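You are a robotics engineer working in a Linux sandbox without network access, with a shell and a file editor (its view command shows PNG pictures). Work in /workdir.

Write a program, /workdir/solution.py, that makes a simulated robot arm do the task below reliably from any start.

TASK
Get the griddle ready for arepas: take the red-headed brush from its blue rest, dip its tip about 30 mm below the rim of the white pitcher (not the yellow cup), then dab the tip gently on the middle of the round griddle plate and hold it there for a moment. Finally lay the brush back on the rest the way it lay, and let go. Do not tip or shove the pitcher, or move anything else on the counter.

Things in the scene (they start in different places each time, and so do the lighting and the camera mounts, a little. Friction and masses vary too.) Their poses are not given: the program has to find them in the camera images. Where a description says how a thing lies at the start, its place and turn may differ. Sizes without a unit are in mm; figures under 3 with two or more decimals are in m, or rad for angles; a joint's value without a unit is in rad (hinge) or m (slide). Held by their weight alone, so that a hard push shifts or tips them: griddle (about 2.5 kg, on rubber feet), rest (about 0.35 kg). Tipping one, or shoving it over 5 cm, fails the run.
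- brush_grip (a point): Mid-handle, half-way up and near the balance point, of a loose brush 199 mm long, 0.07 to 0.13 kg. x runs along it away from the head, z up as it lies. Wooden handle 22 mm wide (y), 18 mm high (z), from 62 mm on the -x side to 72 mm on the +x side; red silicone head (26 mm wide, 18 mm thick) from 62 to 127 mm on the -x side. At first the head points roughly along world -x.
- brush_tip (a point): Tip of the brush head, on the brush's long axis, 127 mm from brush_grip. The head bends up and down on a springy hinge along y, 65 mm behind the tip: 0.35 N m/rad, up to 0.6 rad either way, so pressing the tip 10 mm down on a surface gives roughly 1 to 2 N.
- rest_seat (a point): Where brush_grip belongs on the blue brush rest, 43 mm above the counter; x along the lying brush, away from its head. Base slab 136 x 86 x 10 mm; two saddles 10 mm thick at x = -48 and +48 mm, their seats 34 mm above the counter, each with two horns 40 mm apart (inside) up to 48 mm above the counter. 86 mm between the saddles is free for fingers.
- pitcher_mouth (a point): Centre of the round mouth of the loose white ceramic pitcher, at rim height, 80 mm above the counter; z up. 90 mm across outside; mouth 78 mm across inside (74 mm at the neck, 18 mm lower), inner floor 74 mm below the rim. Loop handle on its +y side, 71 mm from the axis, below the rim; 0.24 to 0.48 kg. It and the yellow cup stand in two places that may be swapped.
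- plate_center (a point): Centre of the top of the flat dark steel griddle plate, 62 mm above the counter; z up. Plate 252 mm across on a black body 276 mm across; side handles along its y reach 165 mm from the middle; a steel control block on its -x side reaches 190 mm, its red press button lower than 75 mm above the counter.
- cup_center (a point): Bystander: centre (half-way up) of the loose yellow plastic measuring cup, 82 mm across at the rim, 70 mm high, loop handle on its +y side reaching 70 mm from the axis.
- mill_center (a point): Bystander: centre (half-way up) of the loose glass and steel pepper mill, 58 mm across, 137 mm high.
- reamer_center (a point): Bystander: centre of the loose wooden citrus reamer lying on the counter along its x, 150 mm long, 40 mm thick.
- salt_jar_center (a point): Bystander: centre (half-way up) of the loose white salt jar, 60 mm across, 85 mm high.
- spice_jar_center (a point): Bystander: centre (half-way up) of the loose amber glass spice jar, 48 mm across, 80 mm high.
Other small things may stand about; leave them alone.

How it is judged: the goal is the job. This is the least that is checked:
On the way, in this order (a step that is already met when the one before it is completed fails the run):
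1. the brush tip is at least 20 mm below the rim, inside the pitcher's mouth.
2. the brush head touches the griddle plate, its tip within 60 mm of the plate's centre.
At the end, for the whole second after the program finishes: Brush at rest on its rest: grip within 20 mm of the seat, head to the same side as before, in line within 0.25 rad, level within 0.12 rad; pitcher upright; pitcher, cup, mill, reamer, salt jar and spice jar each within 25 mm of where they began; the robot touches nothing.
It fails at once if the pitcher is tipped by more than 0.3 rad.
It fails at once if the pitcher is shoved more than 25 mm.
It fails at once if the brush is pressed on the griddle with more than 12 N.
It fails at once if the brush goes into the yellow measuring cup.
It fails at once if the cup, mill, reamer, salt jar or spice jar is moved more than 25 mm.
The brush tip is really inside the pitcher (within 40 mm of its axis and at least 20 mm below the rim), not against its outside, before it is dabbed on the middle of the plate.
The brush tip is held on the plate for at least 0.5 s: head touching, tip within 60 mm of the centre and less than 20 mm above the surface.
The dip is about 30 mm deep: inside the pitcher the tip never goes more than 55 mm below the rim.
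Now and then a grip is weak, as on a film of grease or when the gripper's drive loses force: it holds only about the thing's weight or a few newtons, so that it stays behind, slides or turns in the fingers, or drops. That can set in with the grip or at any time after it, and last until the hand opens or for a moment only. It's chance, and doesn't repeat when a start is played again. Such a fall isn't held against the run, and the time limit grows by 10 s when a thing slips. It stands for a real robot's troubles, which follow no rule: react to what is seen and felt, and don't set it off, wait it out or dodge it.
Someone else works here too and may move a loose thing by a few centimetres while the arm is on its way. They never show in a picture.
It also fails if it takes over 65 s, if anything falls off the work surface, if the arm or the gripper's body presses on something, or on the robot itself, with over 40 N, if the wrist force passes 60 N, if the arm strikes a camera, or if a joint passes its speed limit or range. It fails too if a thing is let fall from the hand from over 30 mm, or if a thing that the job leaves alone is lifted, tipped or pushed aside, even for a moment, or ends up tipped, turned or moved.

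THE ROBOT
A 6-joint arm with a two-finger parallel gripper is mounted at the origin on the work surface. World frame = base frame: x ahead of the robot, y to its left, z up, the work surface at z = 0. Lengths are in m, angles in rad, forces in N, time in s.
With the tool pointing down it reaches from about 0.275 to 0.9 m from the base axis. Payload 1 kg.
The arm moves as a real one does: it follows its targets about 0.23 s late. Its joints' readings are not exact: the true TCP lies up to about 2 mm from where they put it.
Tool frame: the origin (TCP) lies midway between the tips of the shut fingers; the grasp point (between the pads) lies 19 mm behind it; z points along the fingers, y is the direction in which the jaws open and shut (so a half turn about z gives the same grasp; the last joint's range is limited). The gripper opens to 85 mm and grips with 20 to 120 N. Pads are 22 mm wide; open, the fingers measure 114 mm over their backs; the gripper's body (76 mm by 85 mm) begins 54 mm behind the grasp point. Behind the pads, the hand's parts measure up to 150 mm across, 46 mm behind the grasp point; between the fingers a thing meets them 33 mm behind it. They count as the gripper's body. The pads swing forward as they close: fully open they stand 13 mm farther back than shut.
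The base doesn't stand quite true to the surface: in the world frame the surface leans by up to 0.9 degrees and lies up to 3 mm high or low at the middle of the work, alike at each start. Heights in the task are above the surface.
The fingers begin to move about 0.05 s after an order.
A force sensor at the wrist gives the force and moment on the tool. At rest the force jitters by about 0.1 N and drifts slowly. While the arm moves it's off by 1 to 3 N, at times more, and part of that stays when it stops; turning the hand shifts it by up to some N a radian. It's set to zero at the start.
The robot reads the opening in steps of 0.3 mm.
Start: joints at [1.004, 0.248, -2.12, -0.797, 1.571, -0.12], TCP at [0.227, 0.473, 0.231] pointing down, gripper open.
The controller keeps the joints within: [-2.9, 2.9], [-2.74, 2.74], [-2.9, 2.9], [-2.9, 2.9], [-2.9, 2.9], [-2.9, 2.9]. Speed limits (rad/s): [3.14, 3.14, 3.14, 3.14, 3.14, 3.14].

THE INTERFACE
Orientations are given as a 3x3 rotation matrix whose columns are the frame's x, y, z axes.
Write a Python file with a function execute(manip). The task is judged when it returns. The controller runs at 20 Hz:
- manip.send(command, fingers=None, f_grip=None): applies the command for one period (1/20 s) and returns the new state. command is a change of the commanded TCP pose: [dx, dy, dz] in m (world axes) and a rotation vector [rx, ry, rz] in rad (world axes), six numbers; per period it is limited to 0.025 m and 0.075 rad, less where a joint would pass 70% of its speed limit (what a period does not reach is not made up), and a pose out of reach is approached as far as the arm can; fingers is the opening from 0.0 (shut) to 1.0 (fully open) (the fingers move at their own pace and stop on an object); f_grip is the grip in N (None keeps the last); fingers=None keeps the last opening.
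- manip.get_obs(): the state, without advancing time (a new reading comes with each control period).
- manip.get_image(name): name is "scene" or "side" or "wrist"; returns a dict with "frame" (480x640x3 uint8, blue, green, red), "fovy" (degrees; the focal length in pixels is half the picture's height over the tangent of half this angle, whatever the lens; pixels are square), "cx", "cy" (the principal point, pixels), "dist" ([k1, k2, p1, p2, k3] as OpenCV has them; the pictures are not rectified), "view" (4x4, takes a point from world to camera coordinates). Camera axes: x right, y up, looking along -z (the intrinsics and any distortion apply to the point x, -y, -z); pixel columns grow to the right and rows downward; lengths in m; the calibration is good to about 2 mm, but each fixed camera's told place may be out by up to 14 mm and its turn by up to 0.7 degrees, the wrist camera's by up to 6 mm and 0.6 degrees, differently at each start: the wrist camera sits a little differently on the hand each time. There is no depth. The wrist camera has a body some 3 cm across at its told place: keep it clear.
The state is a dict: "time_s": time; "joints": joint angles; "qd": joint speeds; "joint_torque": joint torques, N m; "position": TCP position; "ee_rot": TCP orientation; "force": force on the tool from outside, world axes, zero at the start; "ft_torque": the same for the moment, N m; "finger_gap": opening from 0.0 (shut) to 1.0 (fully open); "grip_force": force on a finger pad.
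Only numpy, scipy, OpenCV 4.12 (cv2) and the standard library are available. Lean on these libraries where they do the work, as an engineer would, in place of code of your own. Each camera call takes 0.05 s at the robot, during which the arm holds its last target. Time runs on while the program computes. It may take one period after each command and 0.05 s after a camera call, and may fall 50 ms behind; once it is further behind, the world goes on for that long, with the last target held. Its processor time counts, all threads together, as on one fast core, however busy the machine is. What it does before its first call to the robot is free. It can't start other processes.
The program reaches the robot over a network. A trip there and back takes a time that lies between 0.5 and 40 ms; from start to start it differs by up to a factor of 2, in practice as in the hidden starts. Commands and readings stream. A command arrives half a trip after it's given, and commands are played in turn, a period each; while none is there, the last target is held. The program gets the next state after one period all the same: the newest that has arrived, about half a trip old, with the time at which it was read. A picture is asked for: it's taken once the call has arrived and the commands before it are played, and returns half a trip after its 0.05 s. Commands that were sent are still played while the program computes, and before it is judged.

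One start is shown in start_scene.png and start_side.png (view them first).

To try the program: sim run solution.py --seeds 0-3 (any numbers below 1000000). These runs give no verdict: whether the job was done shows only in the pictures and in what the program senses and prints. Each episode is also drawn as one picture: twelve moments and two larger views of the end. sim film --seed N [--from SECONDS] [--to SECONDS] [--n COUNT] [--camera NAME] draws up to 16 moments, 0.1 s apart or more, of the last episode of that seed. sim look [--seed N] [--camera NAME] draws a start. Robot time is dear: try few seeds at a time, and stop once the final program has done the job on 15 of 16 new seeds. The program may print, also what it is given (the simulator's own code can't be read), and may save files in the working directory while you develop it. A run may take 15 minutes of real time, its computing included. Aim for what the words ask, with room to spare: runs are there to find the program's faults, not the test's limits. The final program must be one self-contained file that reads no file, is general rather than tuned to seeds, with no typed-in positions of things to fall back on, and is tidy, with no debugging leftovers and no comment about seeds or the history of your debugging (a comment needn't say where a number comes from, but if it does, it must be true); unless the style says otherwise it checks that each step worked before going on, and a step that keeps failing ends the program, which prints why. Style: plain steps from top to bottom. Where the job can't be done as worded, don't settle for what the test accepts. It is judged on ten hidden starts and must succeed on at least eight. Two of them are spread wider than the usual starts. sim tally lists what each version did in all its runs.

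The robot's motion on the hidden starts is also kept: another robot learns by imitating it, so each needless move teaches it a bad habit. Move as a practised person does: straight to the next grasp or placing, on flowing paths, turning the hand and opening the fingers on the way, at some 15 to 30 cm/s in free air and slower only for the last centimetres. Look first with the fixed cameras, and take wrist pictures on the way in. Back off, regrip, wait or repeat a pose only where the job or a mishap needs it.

View /workdir/start_scene.png

View /workdir/start_side.png

```bash
cd /workdir; ls -la; sim --help; sim run --help; sim look --help; sim film --help; nproc; python3 -c "import cv2, scipy; print(cv2.__version__, scipy.__version__)"
```

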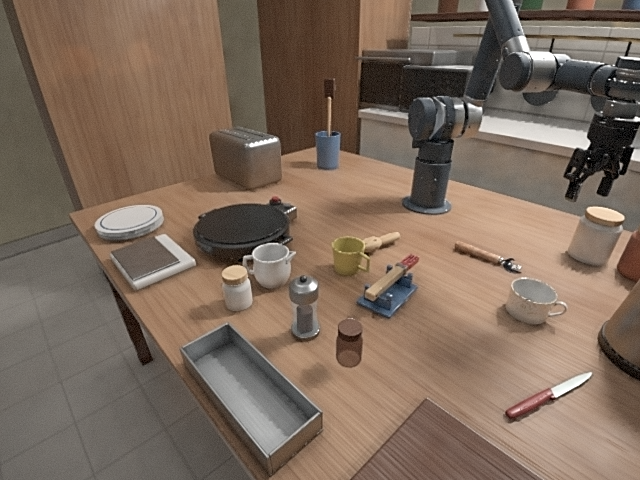

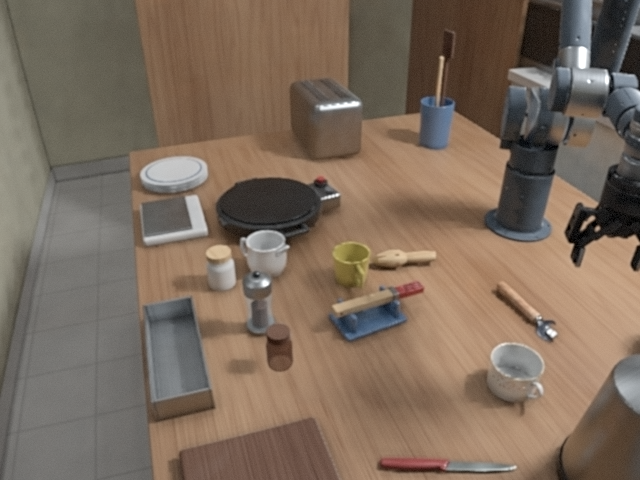

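```text
total 892
drwxr-xr-x  3 agent agent   4096 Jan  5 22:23 .
drwxr-xr-x 23 root  root    4096 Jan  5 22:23 ..
drwxr-xr-x  2 agent agent   4096 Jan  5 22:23 pics
-rw-r--r--  1 agent agent 489769 Jan  1  1970 start_scene.png
-rw-r--r--  1 agent agent 406825 Jan  1  1970 start_side.png
usage: sim [-h] {run,look,film,tally} ...

positional arguments:
  {run,look,film,tally}

options:
  -h, --help            show this help message and exit
usage: sim run [-h] [--seeds SEEDS] [--film] program

positional arguments:
  program

options:
  -h, --help     show this help message and exit
  --seeds SEEDS
  --film
usage: sim look [-h] [--seed SEED] [--camera CAMERA]

options:
  -h, --help       show this help message and exit
  --seed SEED
  --camera CAMERA
usage: sim film [-h] [--seed SEED] [--from START] [--to STOP] [--n N]
                [--camera CAMERA]

options:
  -h, --help       show this help message and exit
  --seed SEED
  --from START
  --to STOP
  --n N
  --camera CAMERA
4
4.12.0 1.16.1
```

```bash
cd /workdir; for s in 1 2 3 4 5 6; do sim look --seed $s; done; sim look --seed 1 --camera wrist; ls -la pics . ; sim tally
```

```text
picture: /workdir/pics/look_1.png
picture: /workdir/pics/look_2.png
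picture: /workdir/pics/look_3.png
picture: /workdir/pics/look_4.png
picture: /workdir/pics/look_5.png
picture: /workdir/pics/look_6.png
picture: /workdir/pics/look_7.png
.:
total 892
drwxr-xr-x  3 agent agent   4096 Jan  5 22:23 .
drwxr-xr-x 23 root  root    4096 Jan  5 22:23 ..
drwxr-xr-x  2 agent agent   4096 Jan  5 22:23 pics
-rw-r--r--  1 agent agent 489769 Jan  1  1970 start_scene.png
-rw-r--r--  1 agent agent 406825 Jan  1  1970 start_side.png

pics:
total 3248
drwxr-xr-x 2 agent agent   4096 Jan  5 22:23 .
drwxr-xr-x 3 agent agent   4096 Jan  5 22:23 ..
-rw-r--r-- 1 agent agent 479193 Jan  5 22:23 look_1.png
-rw-r--r-- 1 agent agent 484534 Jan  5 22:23 look_2.png
-rw-r--r-- 1 agent agent 491308 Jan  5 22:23 look_3.png
-rw-r--r-- 1 agent agent 479656 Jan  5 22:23 look_4.png
-rw-r--r-- 1 agent agent 476791 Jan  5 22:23 look_5.png
-rw-r--r-- 1 agent agent 495426 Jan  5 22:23 look_6.png
-rw-r--r-- 1 agent agent 398599 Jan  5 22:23 look_7.png
no runs yet
```

```bash
cd /workdir; cat > mont.py <<'E'
import cv2,sys,numpy as np
def mont(ims,out,c=3):
    ims=list(ims)
    while len(ims)%c: ims.append(np.zeros_like(ims[0]))
    cv2.imwrite(out,np.vstack([np.hstack(ims[i:i+c]) for i in range(0,len(ims),c)]))
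if __name__=="__main__":
    mont([cv2.imread(f) for f in sys.argv[3:]],sys.argv[1],int(sys.argv[2]))
E
python3 mont.py m.png 3 pics/look_[1-7].png
```

View /workdir/m.png

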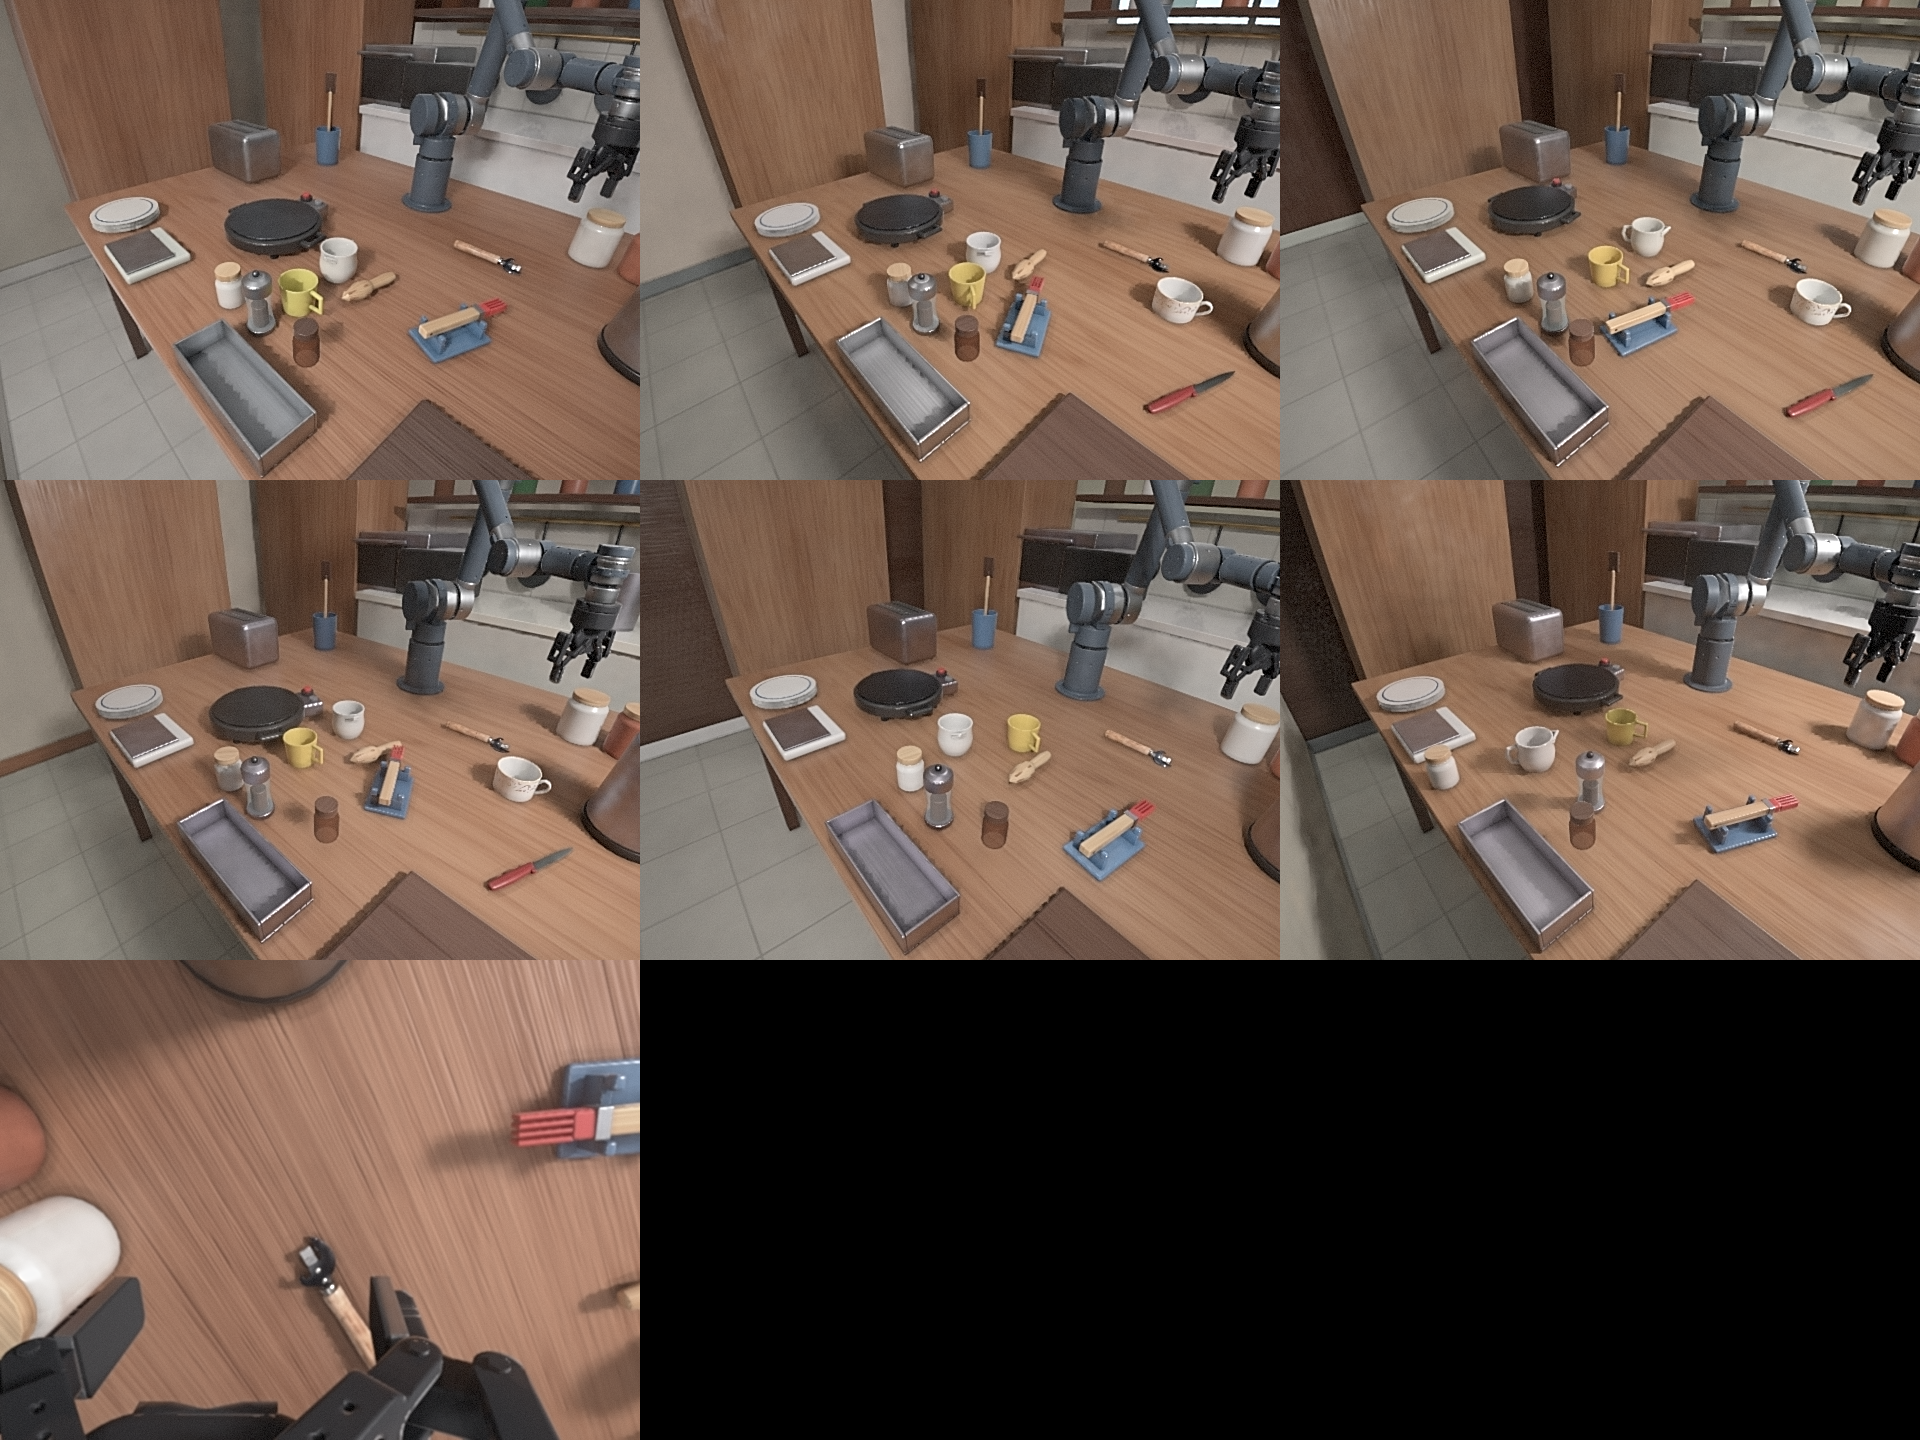

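```bash
cd /workdir; mkdir -p d; cat > probe0.py <<'E'
import pickle,os,numpy as np
def execute(m):
    o=m.get_obs()
    d={n:m.get_image(n) for n in("scene","side","wrist")}
    d['obs']=o
    k=int(d['scene']['frame'].sum())
    pickle.dump(d,open(f"d/start_{k}.pkl","wb"))
    np.set_printoptions(precision=4,suppress=True)
    print(k)
    T=np.eye(4);T[:3,:3]=o['ee_rot'];T[:3,3]=o['position']
    print(o)
    for n in("scene","side","wrist"):
        c=d[n];print(n,c['fovy'],c['cx'],c['cy'],c['dist']);print(np.linalg.inv(c['view']))
    print(np.linalg.inv(T)@np.linalg.inv(d['wrist']['view']))
E
time sim run probe0.py --seeds 0-1; ls d pics
```

```text
seed 0: ran (1.5 s)
  peaks (forces smoothed over 0.04 s; joint_speed as a share of its limit): {'wrist_N': 0.07, 'joint_speed': 0.0}
  printed:
    99899285
    {'time_s': 0.0, 'joints': array([ 1.004 ,  0.2534, -2.1204, -0.7907,  1.5708, -0.1201]), 'qd': array([ 0.0007,  0.0005, -0.0044,  0.0011, -0.0025,  0.0002]), 'joint_torque': array([ -0.1991, -21.2147,  15.9409,  -3.509 ,  -0.0091,   0.0061]), 'position': array([0.2257, 0.4718, 0.227 ]), 'ee_rot': array([[ 0.432 ,  0.9019, -0.0066],
           [ 0.9018, -0.432 , -0.0104],
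           [-0.0122, -0.0015, -0.9999]]), 'force': array([0., 0., 0.]), 'ft_torque': array([-0.0001, -0.001 ,  0.0006]), 'grip_force': 0.0, 'finger_gap': 0.9992974238875878}
    scene 68.93651929102433 318.3168158516002 247.7679961755763 [-0.0569  0.      0.      0.      0.    ]
    [[-0.7539 -0.3422  0.5608  1.04  ]
     [ 0.6565 -0.4256  0.6228  0.5749]
     [ 0.0255  0.8377  0.5455  0.5377]
     [ 0.      0.      0.      1.    ]]
    side 47.84346577874739 306.94607054333 245.429278925015 [-0.1088  0.      0.      0.      0.    ]
    [[-0.9639 -0.1161  0.2397  0.8608]
     [ 0.2642 -0.5304  0.8055  0.959 ]
     [ 0.0337  0.8397  0.5419  0.6959]
     [ 0.      0.      0.      1.    ]]
    wrist 63.47452493130848 325.29889715157896 238.79894877567793 [-0.0117  0.      0.      0.      0.    ]
    [[ 0.9017  0.4103  0.1362  0.2809]
     [-0.4324  0.8568  0.2811  0.5325]
     [-0.0014 -0.3123  0.95    0.3688]
     [ 0.      0.      0.      1.    ]]
    [[-0.0004  0.9537  0.3007  0.0768]
     [ 1.      0.0004  0.      0.0233]
     [-0.0001  0.3007 -0.9537 -0.1428]
     [ 0.      0.      0.      1.    ]]
seed 1: ran (1.47 s)
  peaks (forces smoothed over 0.04 s; joint_speed as a share of its limit): {'wrist_N': 0.07, 'joint_speed': 0.0}
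  printed:
    101236503
    {'time_s': 0.0, 'joints': array([ 1.004 ,  0.2534, -2.1204, -0.7907,  1.5708, -0.1201]), 'qd': array([-0.0006,  0.0014, -0.0042,  0.0017,  0.0009,  0.0017]), 'joint_torque': array([ -0.1958, -21.2345,  15.9483,  -3.5067,   0.0076,   0.0141]), 'position': array([0.2257, 0.4718, 0.227 ]), 'ee_rot': array([[ 0.432 ,  0.9019, -0.0067],
           [ 0.9018, -0.432 , -0.0104],
           [-0.0122, -0.0015, -0.9999]]), 'force': array([0., 0., 0.]), 'ft_torque': array([0.0117, 0.0078, 0.0044]), 'grip_force': 0.0, 'finger_gap': 0.9992974238875878}
    scene 68.93651929102433 318.3168158516002 247.7679961755763 [-0.0569  0.      0.      0.      0.    ]
    [[-0.7349 -0.3477  0.5822  1.0458]
     [ 0.6779 -0.4012  0.6161  0.5562]
     [ 0.0193  0.8474  0.5305  0.4915]
     [ 0.      0.      0.      1.    ]]
    side 47.84346577874739 306.94607054333 245.429278925015 [-0.1088  0.      0.      0.      0.    ]
    [[-0.9558 -0.166   0.2426  0.8607]
     [ 0.2939 -0.5205  0.8017  0.9724]
     [-0.0068  0.8376  0.5463  0.7114]
     [ 0.      0.      0.      1.    ]]
    wrist 63.47452493130848 325.29889715157896 238.79894877567793 [-0.0117  0.      0.      0.      0.    ]
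    [[ 0.9017  0.4103  0.1363  0.2809]
     [-0.4324  0.8567  0.2812  0.5325]
     [-0.0014 -0.3124  0.9499  0.3687]
     [ 0.      0.      0.      1.    ]]
    [[-0.0004  0.9537  0.3008  0.0768]
     [ 1.      0.0004  0.      0.0233]
     [-0.0001  0.3008 -0.9537 -0.1427]
     [ 0.      0.      0.      1.    ]]
2 run
d:
start_101236503.pkl
start_99899285.pkl

pics:
look_1.png
look_2.png
look_3.png
look_4.png
look_5.png
look_6.png
look_7.png

real	0m4.300s
user	0m0.035s
sys	0m0.000s
```

```bash
cd /workdir; cat > probe0.py <<'E'
import pickle
def execute(m):
    o=m.get_obs()
    d={n:m.get_image(n) for n in("scene","side","wrist")}
    d['obs']=o
    k=int(d['scene']['frame'].sum())
    pickle.dump(d,open(f"d/start_{k}.pkl","wb"))
    print("KEY",k)
E
mv d/start_99899285.pkl d/s0.pkl; mv d/start_101236503.pkl d/s1.pkl
sim run probe0.py --seeds 2-17 > o.txt; awk '/^seed/{s=$2+0} /KEY/{system("mv d/start_"$2".pkl d/s"s".pkl")}' o.txt; ls d; tail -3 o.txt
cat > util.py <<'E'
import cv2,pickle,numpy as np
from mont import mont
np.set_printoptions(precision=4,suppress=True,linewidth=170)
def load(s): return pickle.load(open(f"d/s{s}.pkl","rb"))
def proj(c,P):
    P=np.asarray(P,float);q=(P@c['view'][:3,:3].T+c['view'][:3,3])*[1,-1,-1]
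    u=q[...,:2]/q[...,2:];r=(u*u).sum(-1,keepdims=True);f=240/np.tan(np.radians(c['fovy'])/2)
    return u*(1+c['dist'][0]*r)*f+[c['cx'],c['cy']]
def rect(c,z,x=(.25,.95),y=(-.5,.55),s=.0015):
    X,Y=np.meshgrid(np.arange(*x,s),np.arange(*y,s),indexing='ij')
    m=proj(c,np.dstack([X,Y,X*0+z])).astype('f4')
    return cv2.remap(c['frame'],m,None,cv2.INTER_LINEAR)
E
python3 -c "
from util import *
mont([rect(load(s)[n],.08) for s in (0,1,6) for n in ('scene','side')],'m.png',2)
mont([load(s)['side']['frame'][130:450,100:580] for s in range(2,18)],'m2.png',4)
"
```

View /workdir/m.png

View /workdir/m2.png

```text
s0.pkl
s1.pkl
s10.pkl
s11.pkl
s12.pkl
s13.pkl
s14.pkl
s15.pkl
s16.pkl
s17.pkl
s2.pkl
s3.pkl
s4.pkl
s5.pkl
s6.pkl
s7.pkl
s8.pkl
s9.pkl
  printed:
    KEY 98993647
16 run
```

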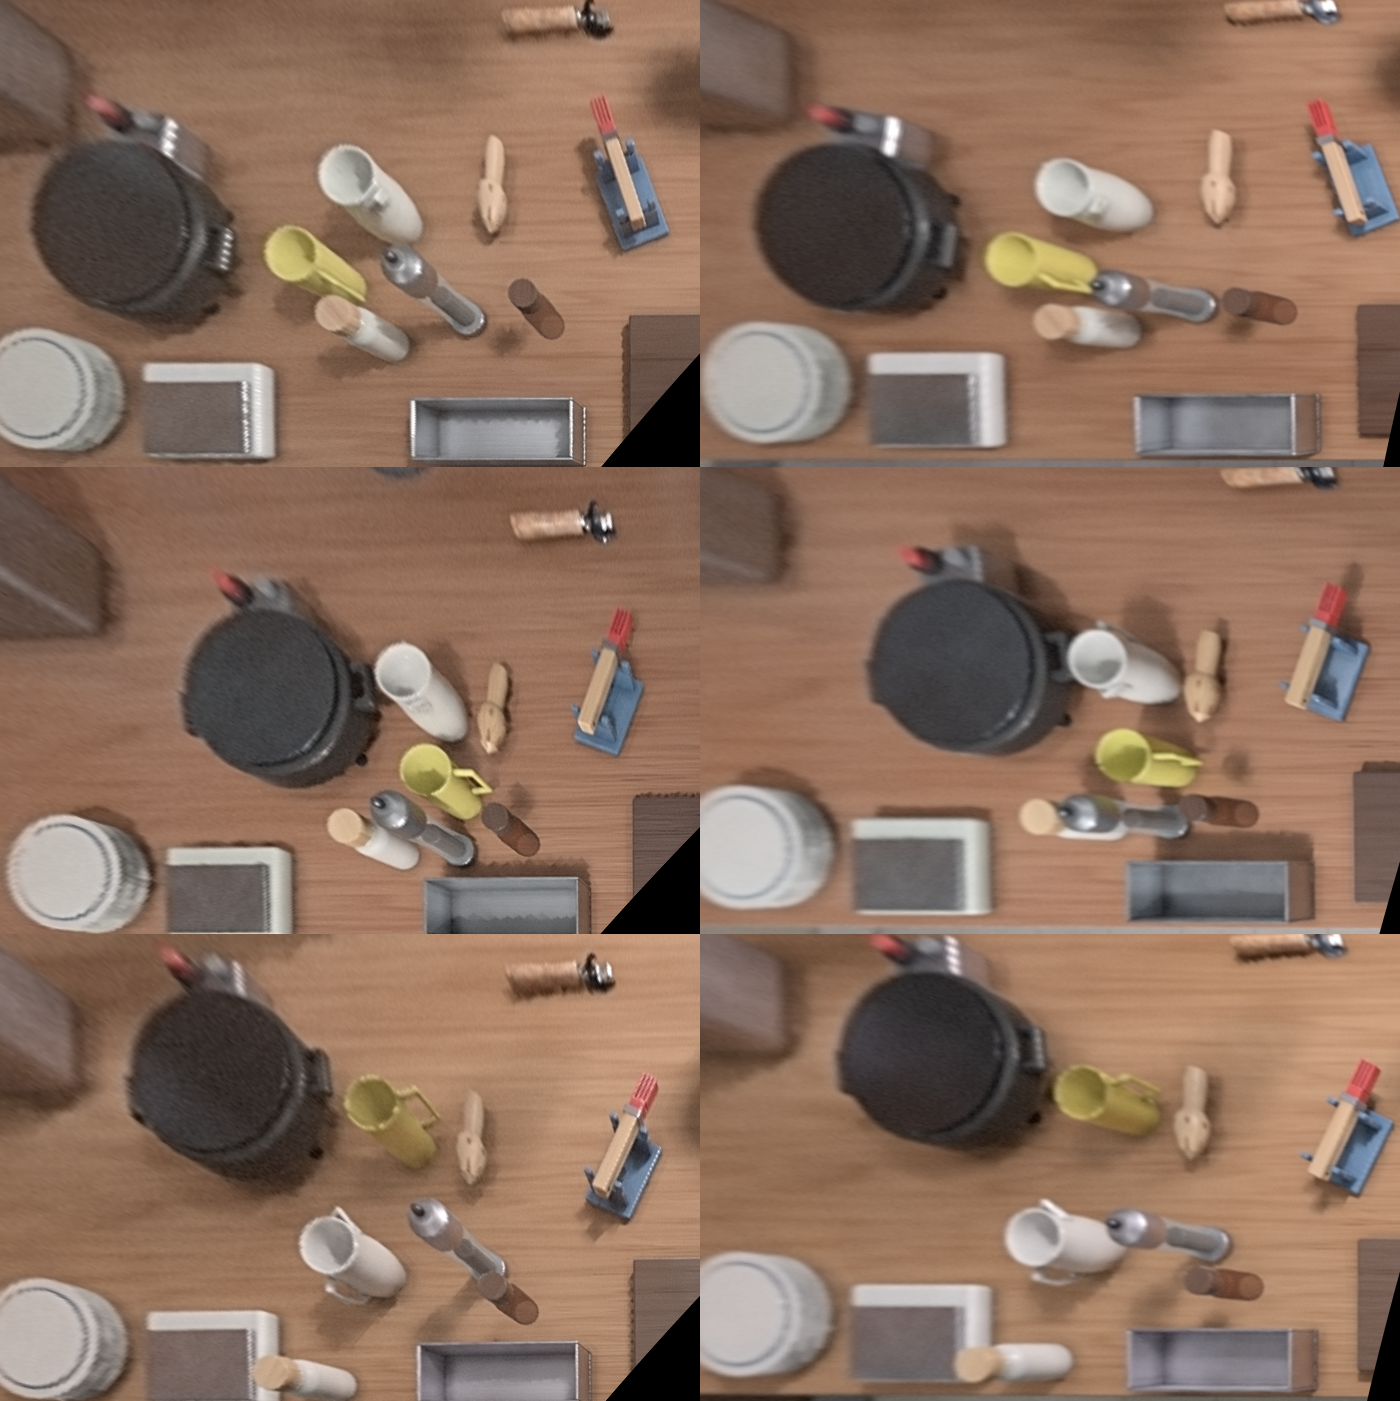

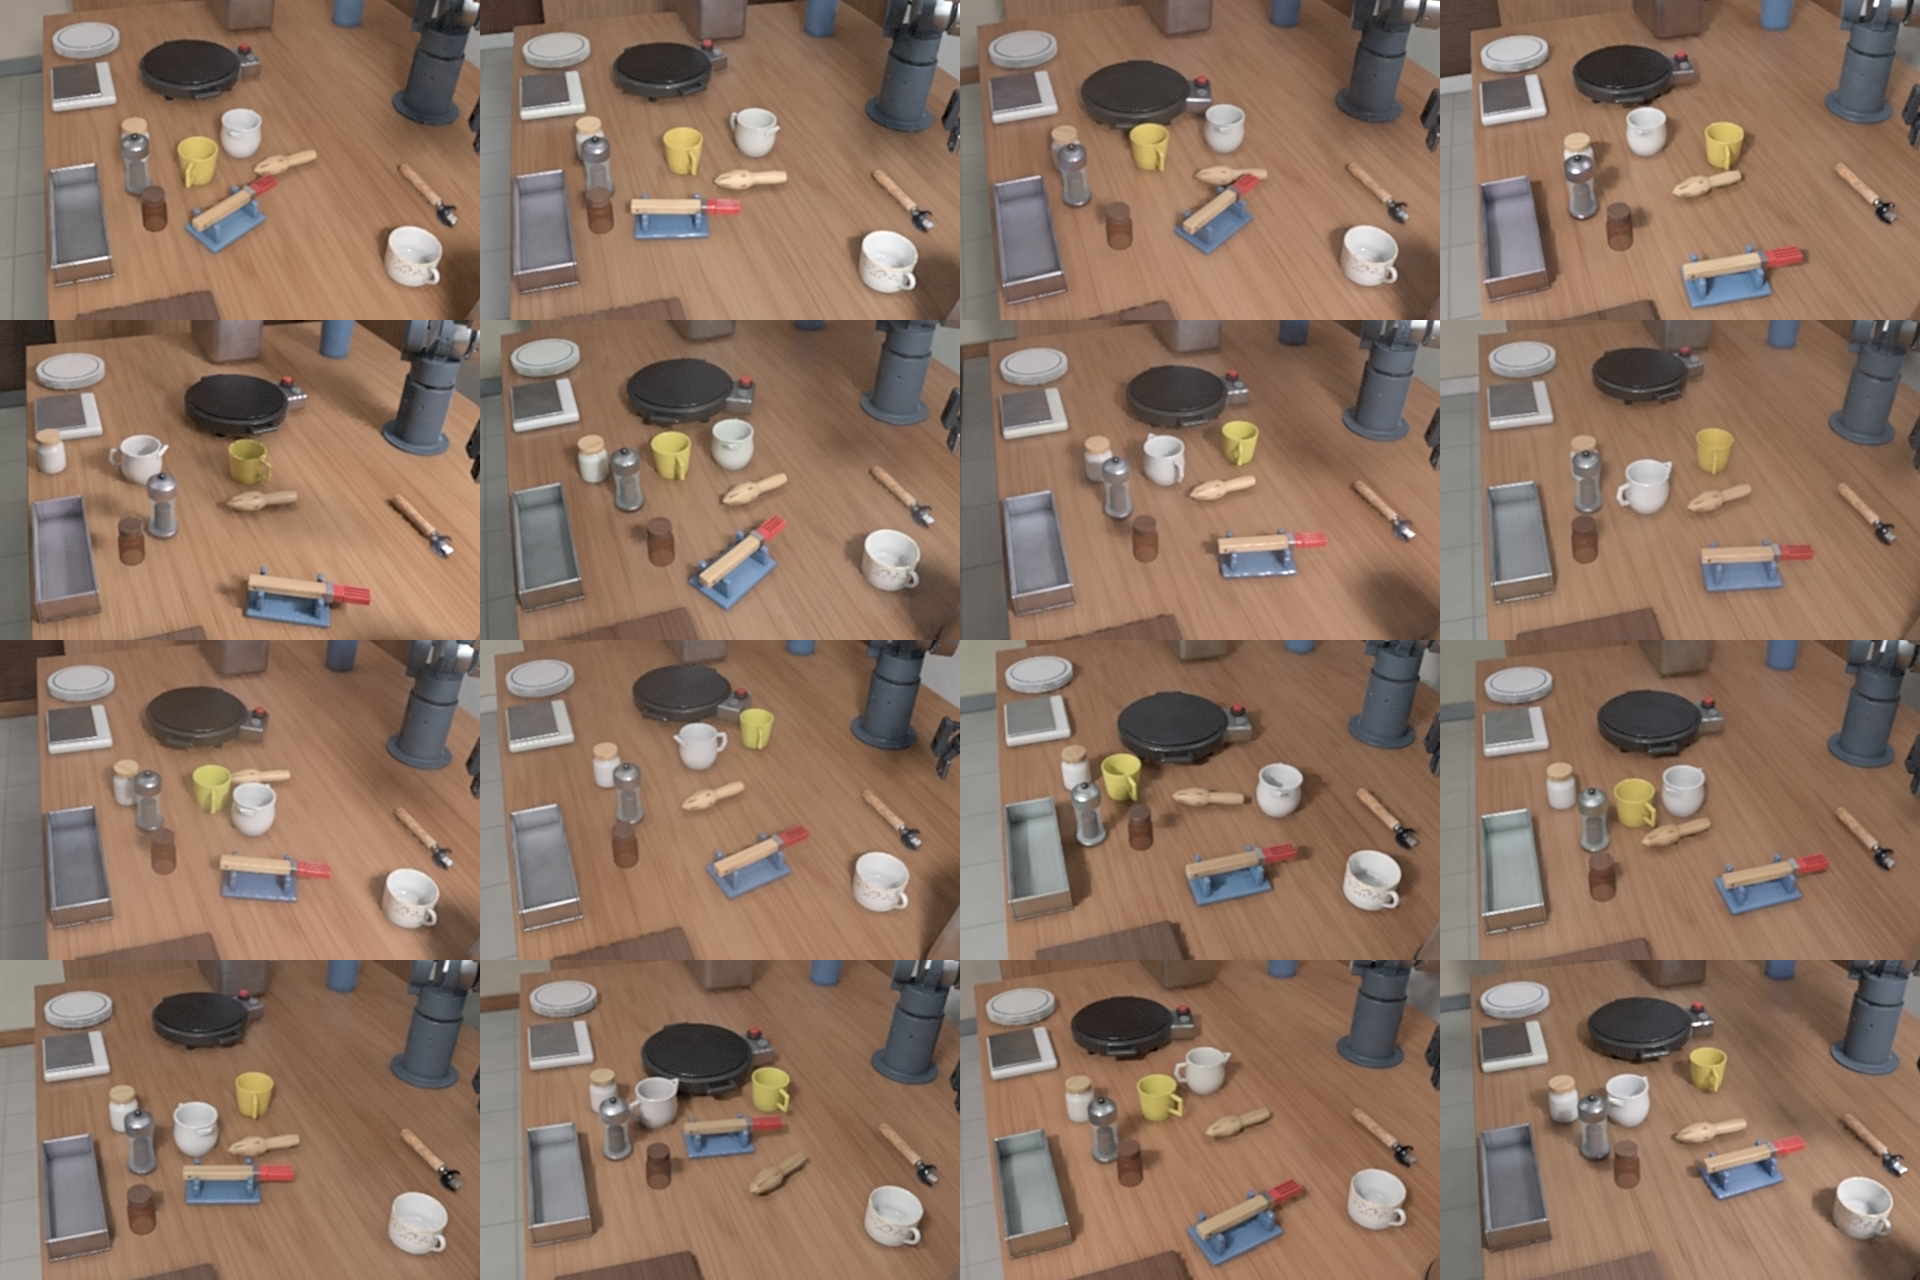

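```bash
cd /workdir; cat > seg.py <<'E'
from util import *
def seg(im):
    hsv=cv2.cvtColor(cv2.GaussianBlur(im,(0,0),.8),cv2.COLOR_BGR2HSV);h,s,v=[x.astype(int) for x in cv2.split(hsv)]
    o=im//3
    o[(s<45)&(v>105)]=255
    o[(v<85)&(s<90)]=(128,0,128)
    o[((h<4)|(h>170))&(s>105)&(v>70)]=(0,0,255)
    o[(h>95)&(h<118)&(s>55)&(v>45)]=(255,0,0)
    o[(h>21)&(h<40)&(s>100)]=(0,255,255)
    o[(h>=14)&(h<=21)&(s>60)&(v>110)]=(0,200,0)
    return o
if __name__=="__main__":
  L=[]
  for s in (0,1,4,6,10,12,15,17):
    d=load(s)
    for n in('scene','side'):
        L.append(seg(d[n]['frame'])[130:450,100:580])
  mont(L,'m.png',4)
  L=[]
  for s in (0,6,10,12):
    d=load(s)
    for n in('scene','side'):
        im=d[n]['frame'];m=(seg(im)==(255,0,0)).all(2);m[:245]=0
        y,x=np.median(np.argwhere(m),0).astype(int)
        L.append(cv2.resize(im[y-60:y+40,x-65:x+95],None,fx=4,fy=4,interpolation=cv2.INTER_CUBIC))
  mont(L,'m2.png',3)
E
python3 seg.py
```

View /workdir/m.png

View /workdir/m2.png

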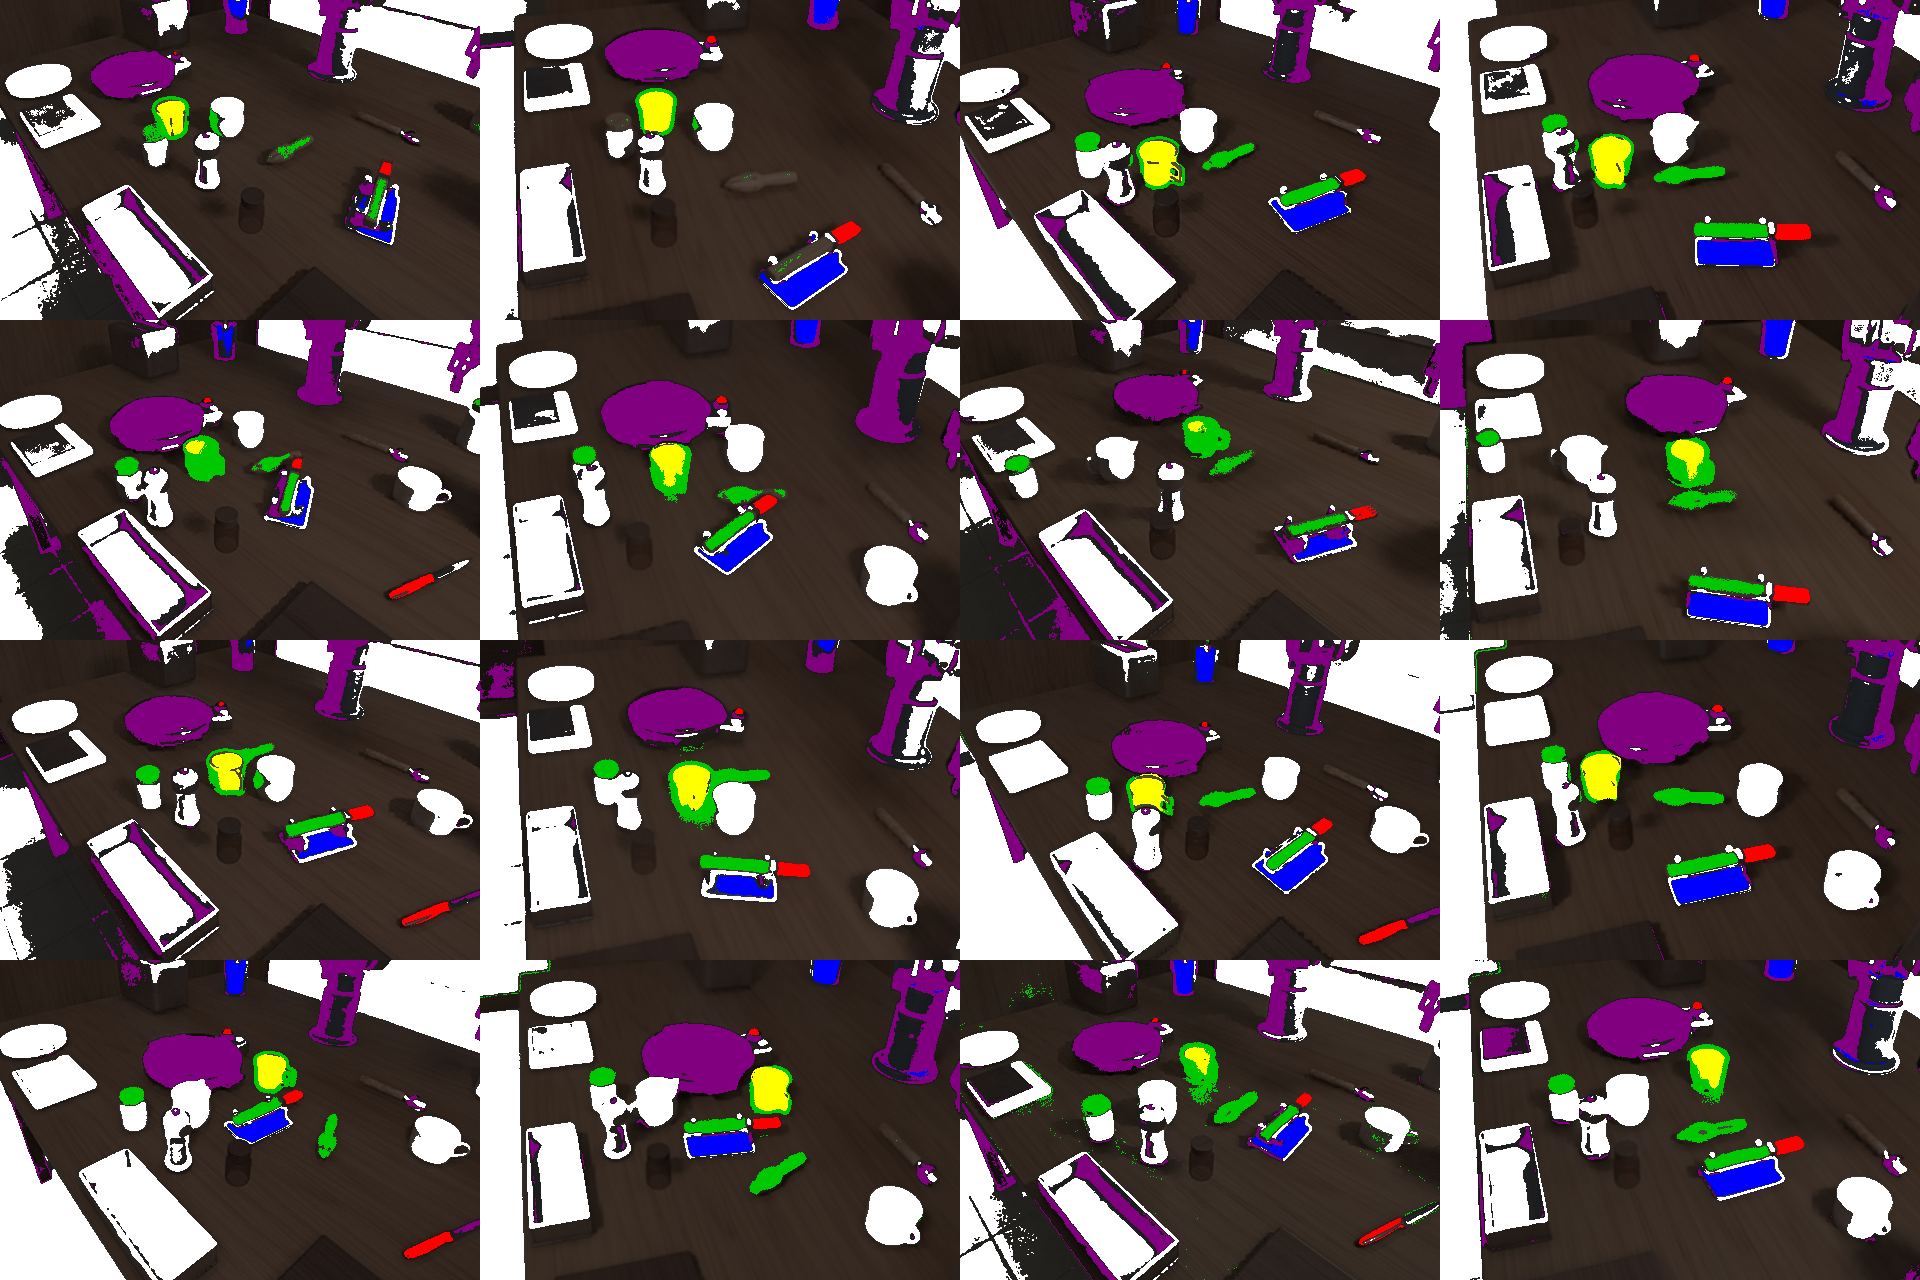

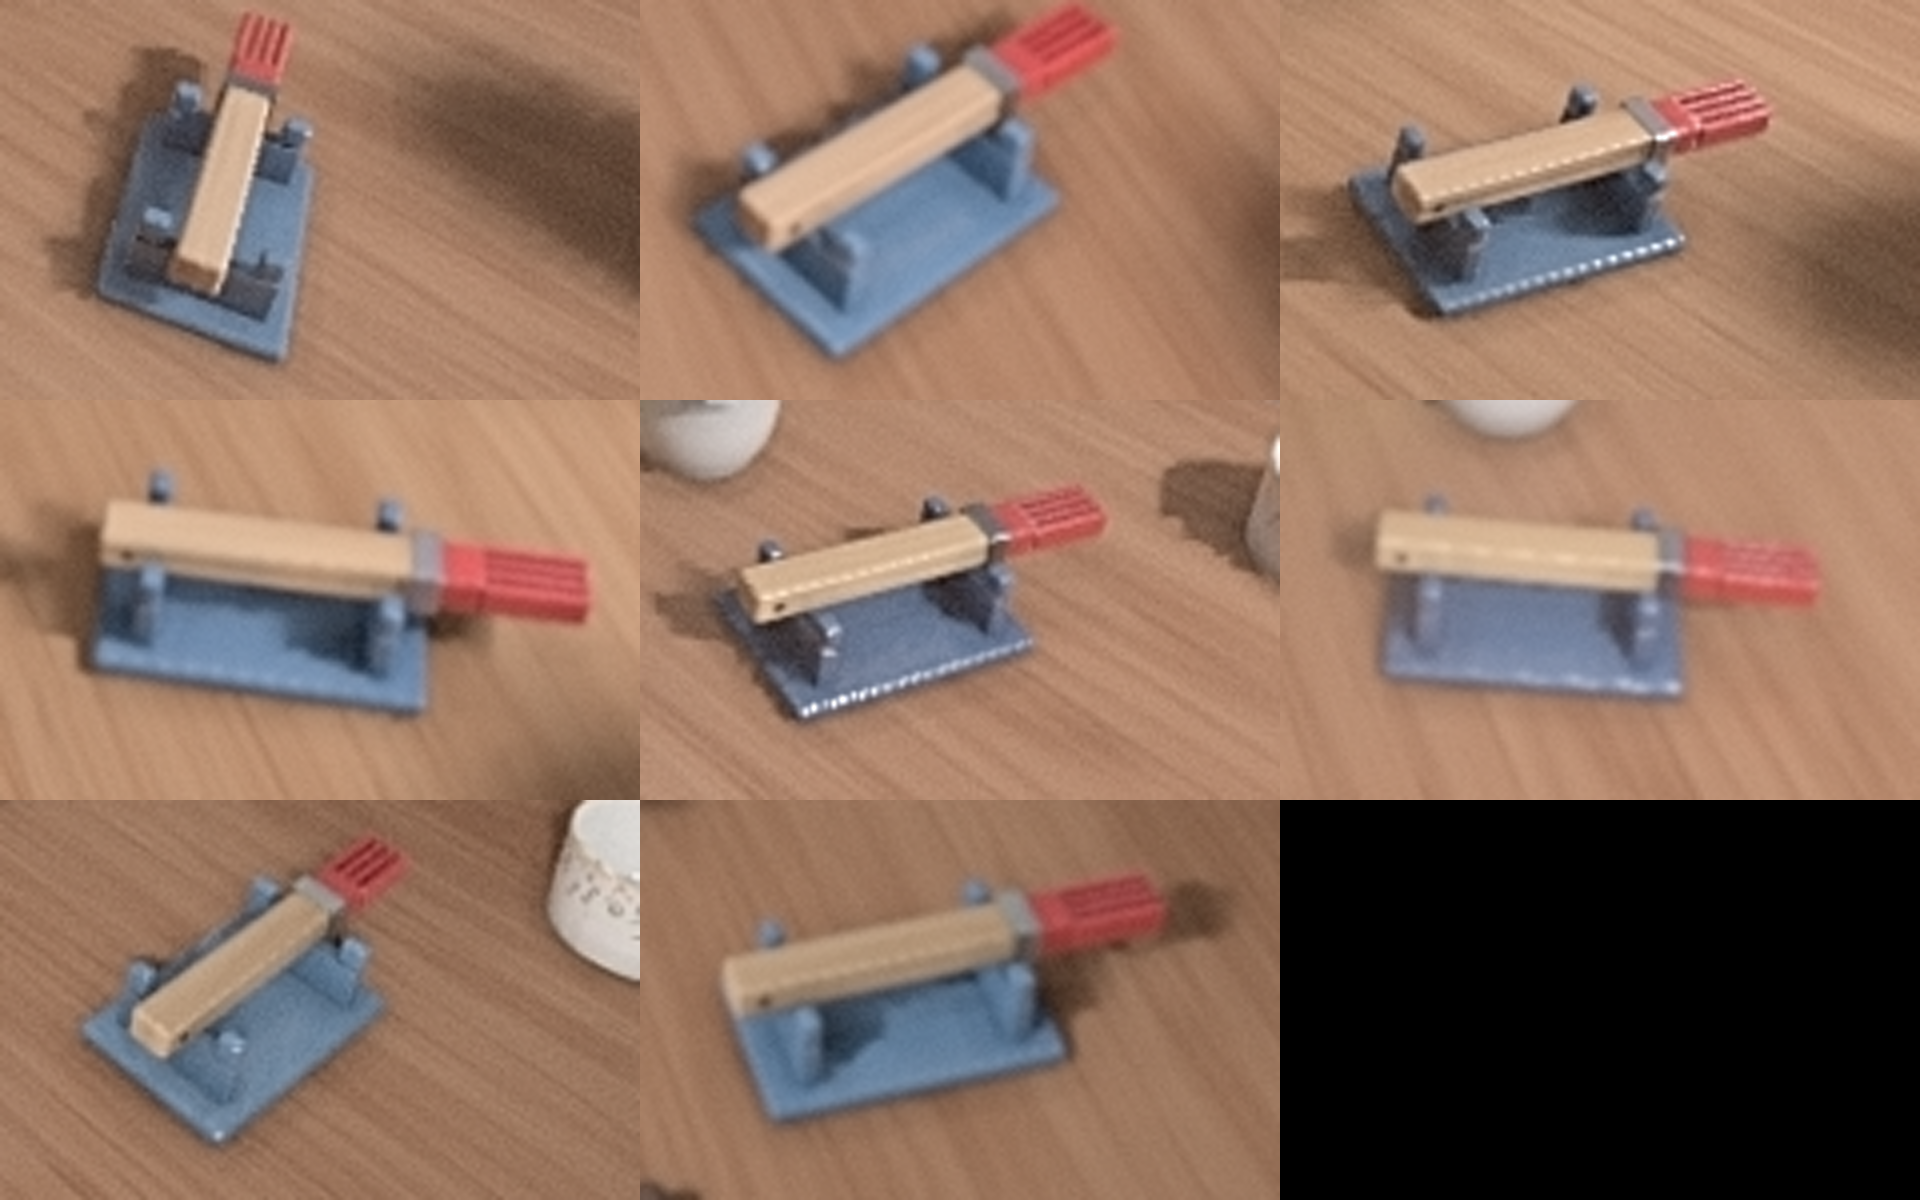

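```bash
cd /workdir; cat > t1.py <<'E'
from util import *
from scipy.optimize import least_squares
import itertools
def box(x,y,z): return np.array(list(itertools.product(x,y,z)))/1000
REST=np.vstack([box((-68,68),(-43,43),(0,10)),box((-53,53),(-28,28),(48,))])
A=np.linspace(0,2*np.pi,24,endpoint=False);D=np.array([np.cos(A),np.sin(A)])
def Rz(a): return cv2.Rodrigues(np.array([0,0,a],float))[0]
for s in range(18):
    d=load(s);o=[]
    for n in('scene','side'):
        c=d[n];im=cv2.GaussianBlur(c['frame'],(0,0),.8).astype('f4');b,g,r=cv2.split(im)
        m=((b-r)/(b+r)>.04).astype('u1');m[:235]=0;m[:,:(310 if n=='scene' else 270)]=0
        N,l,st,ce=cv2.connectedComponentsWithStats(cv2.dilate(m,np.ones((19,19))));k=1+st[1:,4].argmax()
        p=np.argwhere((l==k)&(m>0))[:,::-1];sup=(p@D).max(0)+.5
        f=least_squares(lambda q:(proj(c,REST@Rz(q[2]).T+[q[0],q[1],0])@D).max(0)-sup,[.5,.3,0],loss='soft_l1')
        o+=[*f.x,np.abs(f.fun).mean()]
    print(s,np.array(o))
E
python3 t1.py
```

```text
0 [0.471  0.4253 0.3459 1.6006 0.4925 0.4318 0.3986 2.3009]
1 [ 0.5338  0.3857 -0.2759  2.4002  0.5302  0.397   0.0332  7.3201]
2 [0.6177 0.2831 0.52   2.5081 0.6363 0.2894 0.5316 2.759 ]
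3 [ 0.6597  0.2488 -0.0452  2.962  -0.0786  0.0738 -0.2658 26.8053]
4 [0.5303 0.269  0.5108 1.8893 0.5517 0.2781 0.5494 2.5599]
5 [ 0.5506  0.4168 -0.0677  1.2266  0.5539  0.4191 -0.1036  2.4008]
6 [ 0.5314  0.4092 -0.3917  4.778   0.533   0.4181 -0.4685  4.5912]
7 [0.5747 0.3819 0.465  1.8238 0.5903 0.378  0.5229 1.6694]
8 [ 0.511   0.3454 -0.1316  4.7277  0.4992  0.3313  0.0527  8.1841]
9 [ 0.4994  0.3846 -0.1111  1.9835  0.5198  0.3941 -0.1549  7.9223]
10 [0.5645 0.3566 0.1227 8.0046 0.5695 0.3552 0.0163 9.0304]
11 [0.5224 0.326  0.2148 1.6716 0.5412 0.3237 0.2267 2.4124]
12 [0.5669 0.3672 0.0189 2.2781 0.5656 0.3595 0.0089 2.2737]
13 [ 0.4531  0.372   0.0532  1.589  -0.0979  0.0604 -0.2511 25.4006]
14 [ 0.6151  0.2792  0.1524  6.8936  0.6274  0.2541 -0.239   2.3369]
15 [ 0.5533  0.1737  0.0314  4.2841  0.5547  0.1733 -0.0841  5.687 ]
16 [0.589  0.4293 0.2033 2.95   0.5877 0.4037 0.1982 2.061 ]
17 [0.4862 0.3006 0.1124 1.915  0.4751 0.2877 0.0991 3.8293]
/workdir/t1.py:12: RuntimeWarning: invalid value encountered in divide
  m=((b-r)/(b+r)>.04).astype('u1');m[:235]=0;m[:,:(310 if n=='scene' else 270)]=0
```

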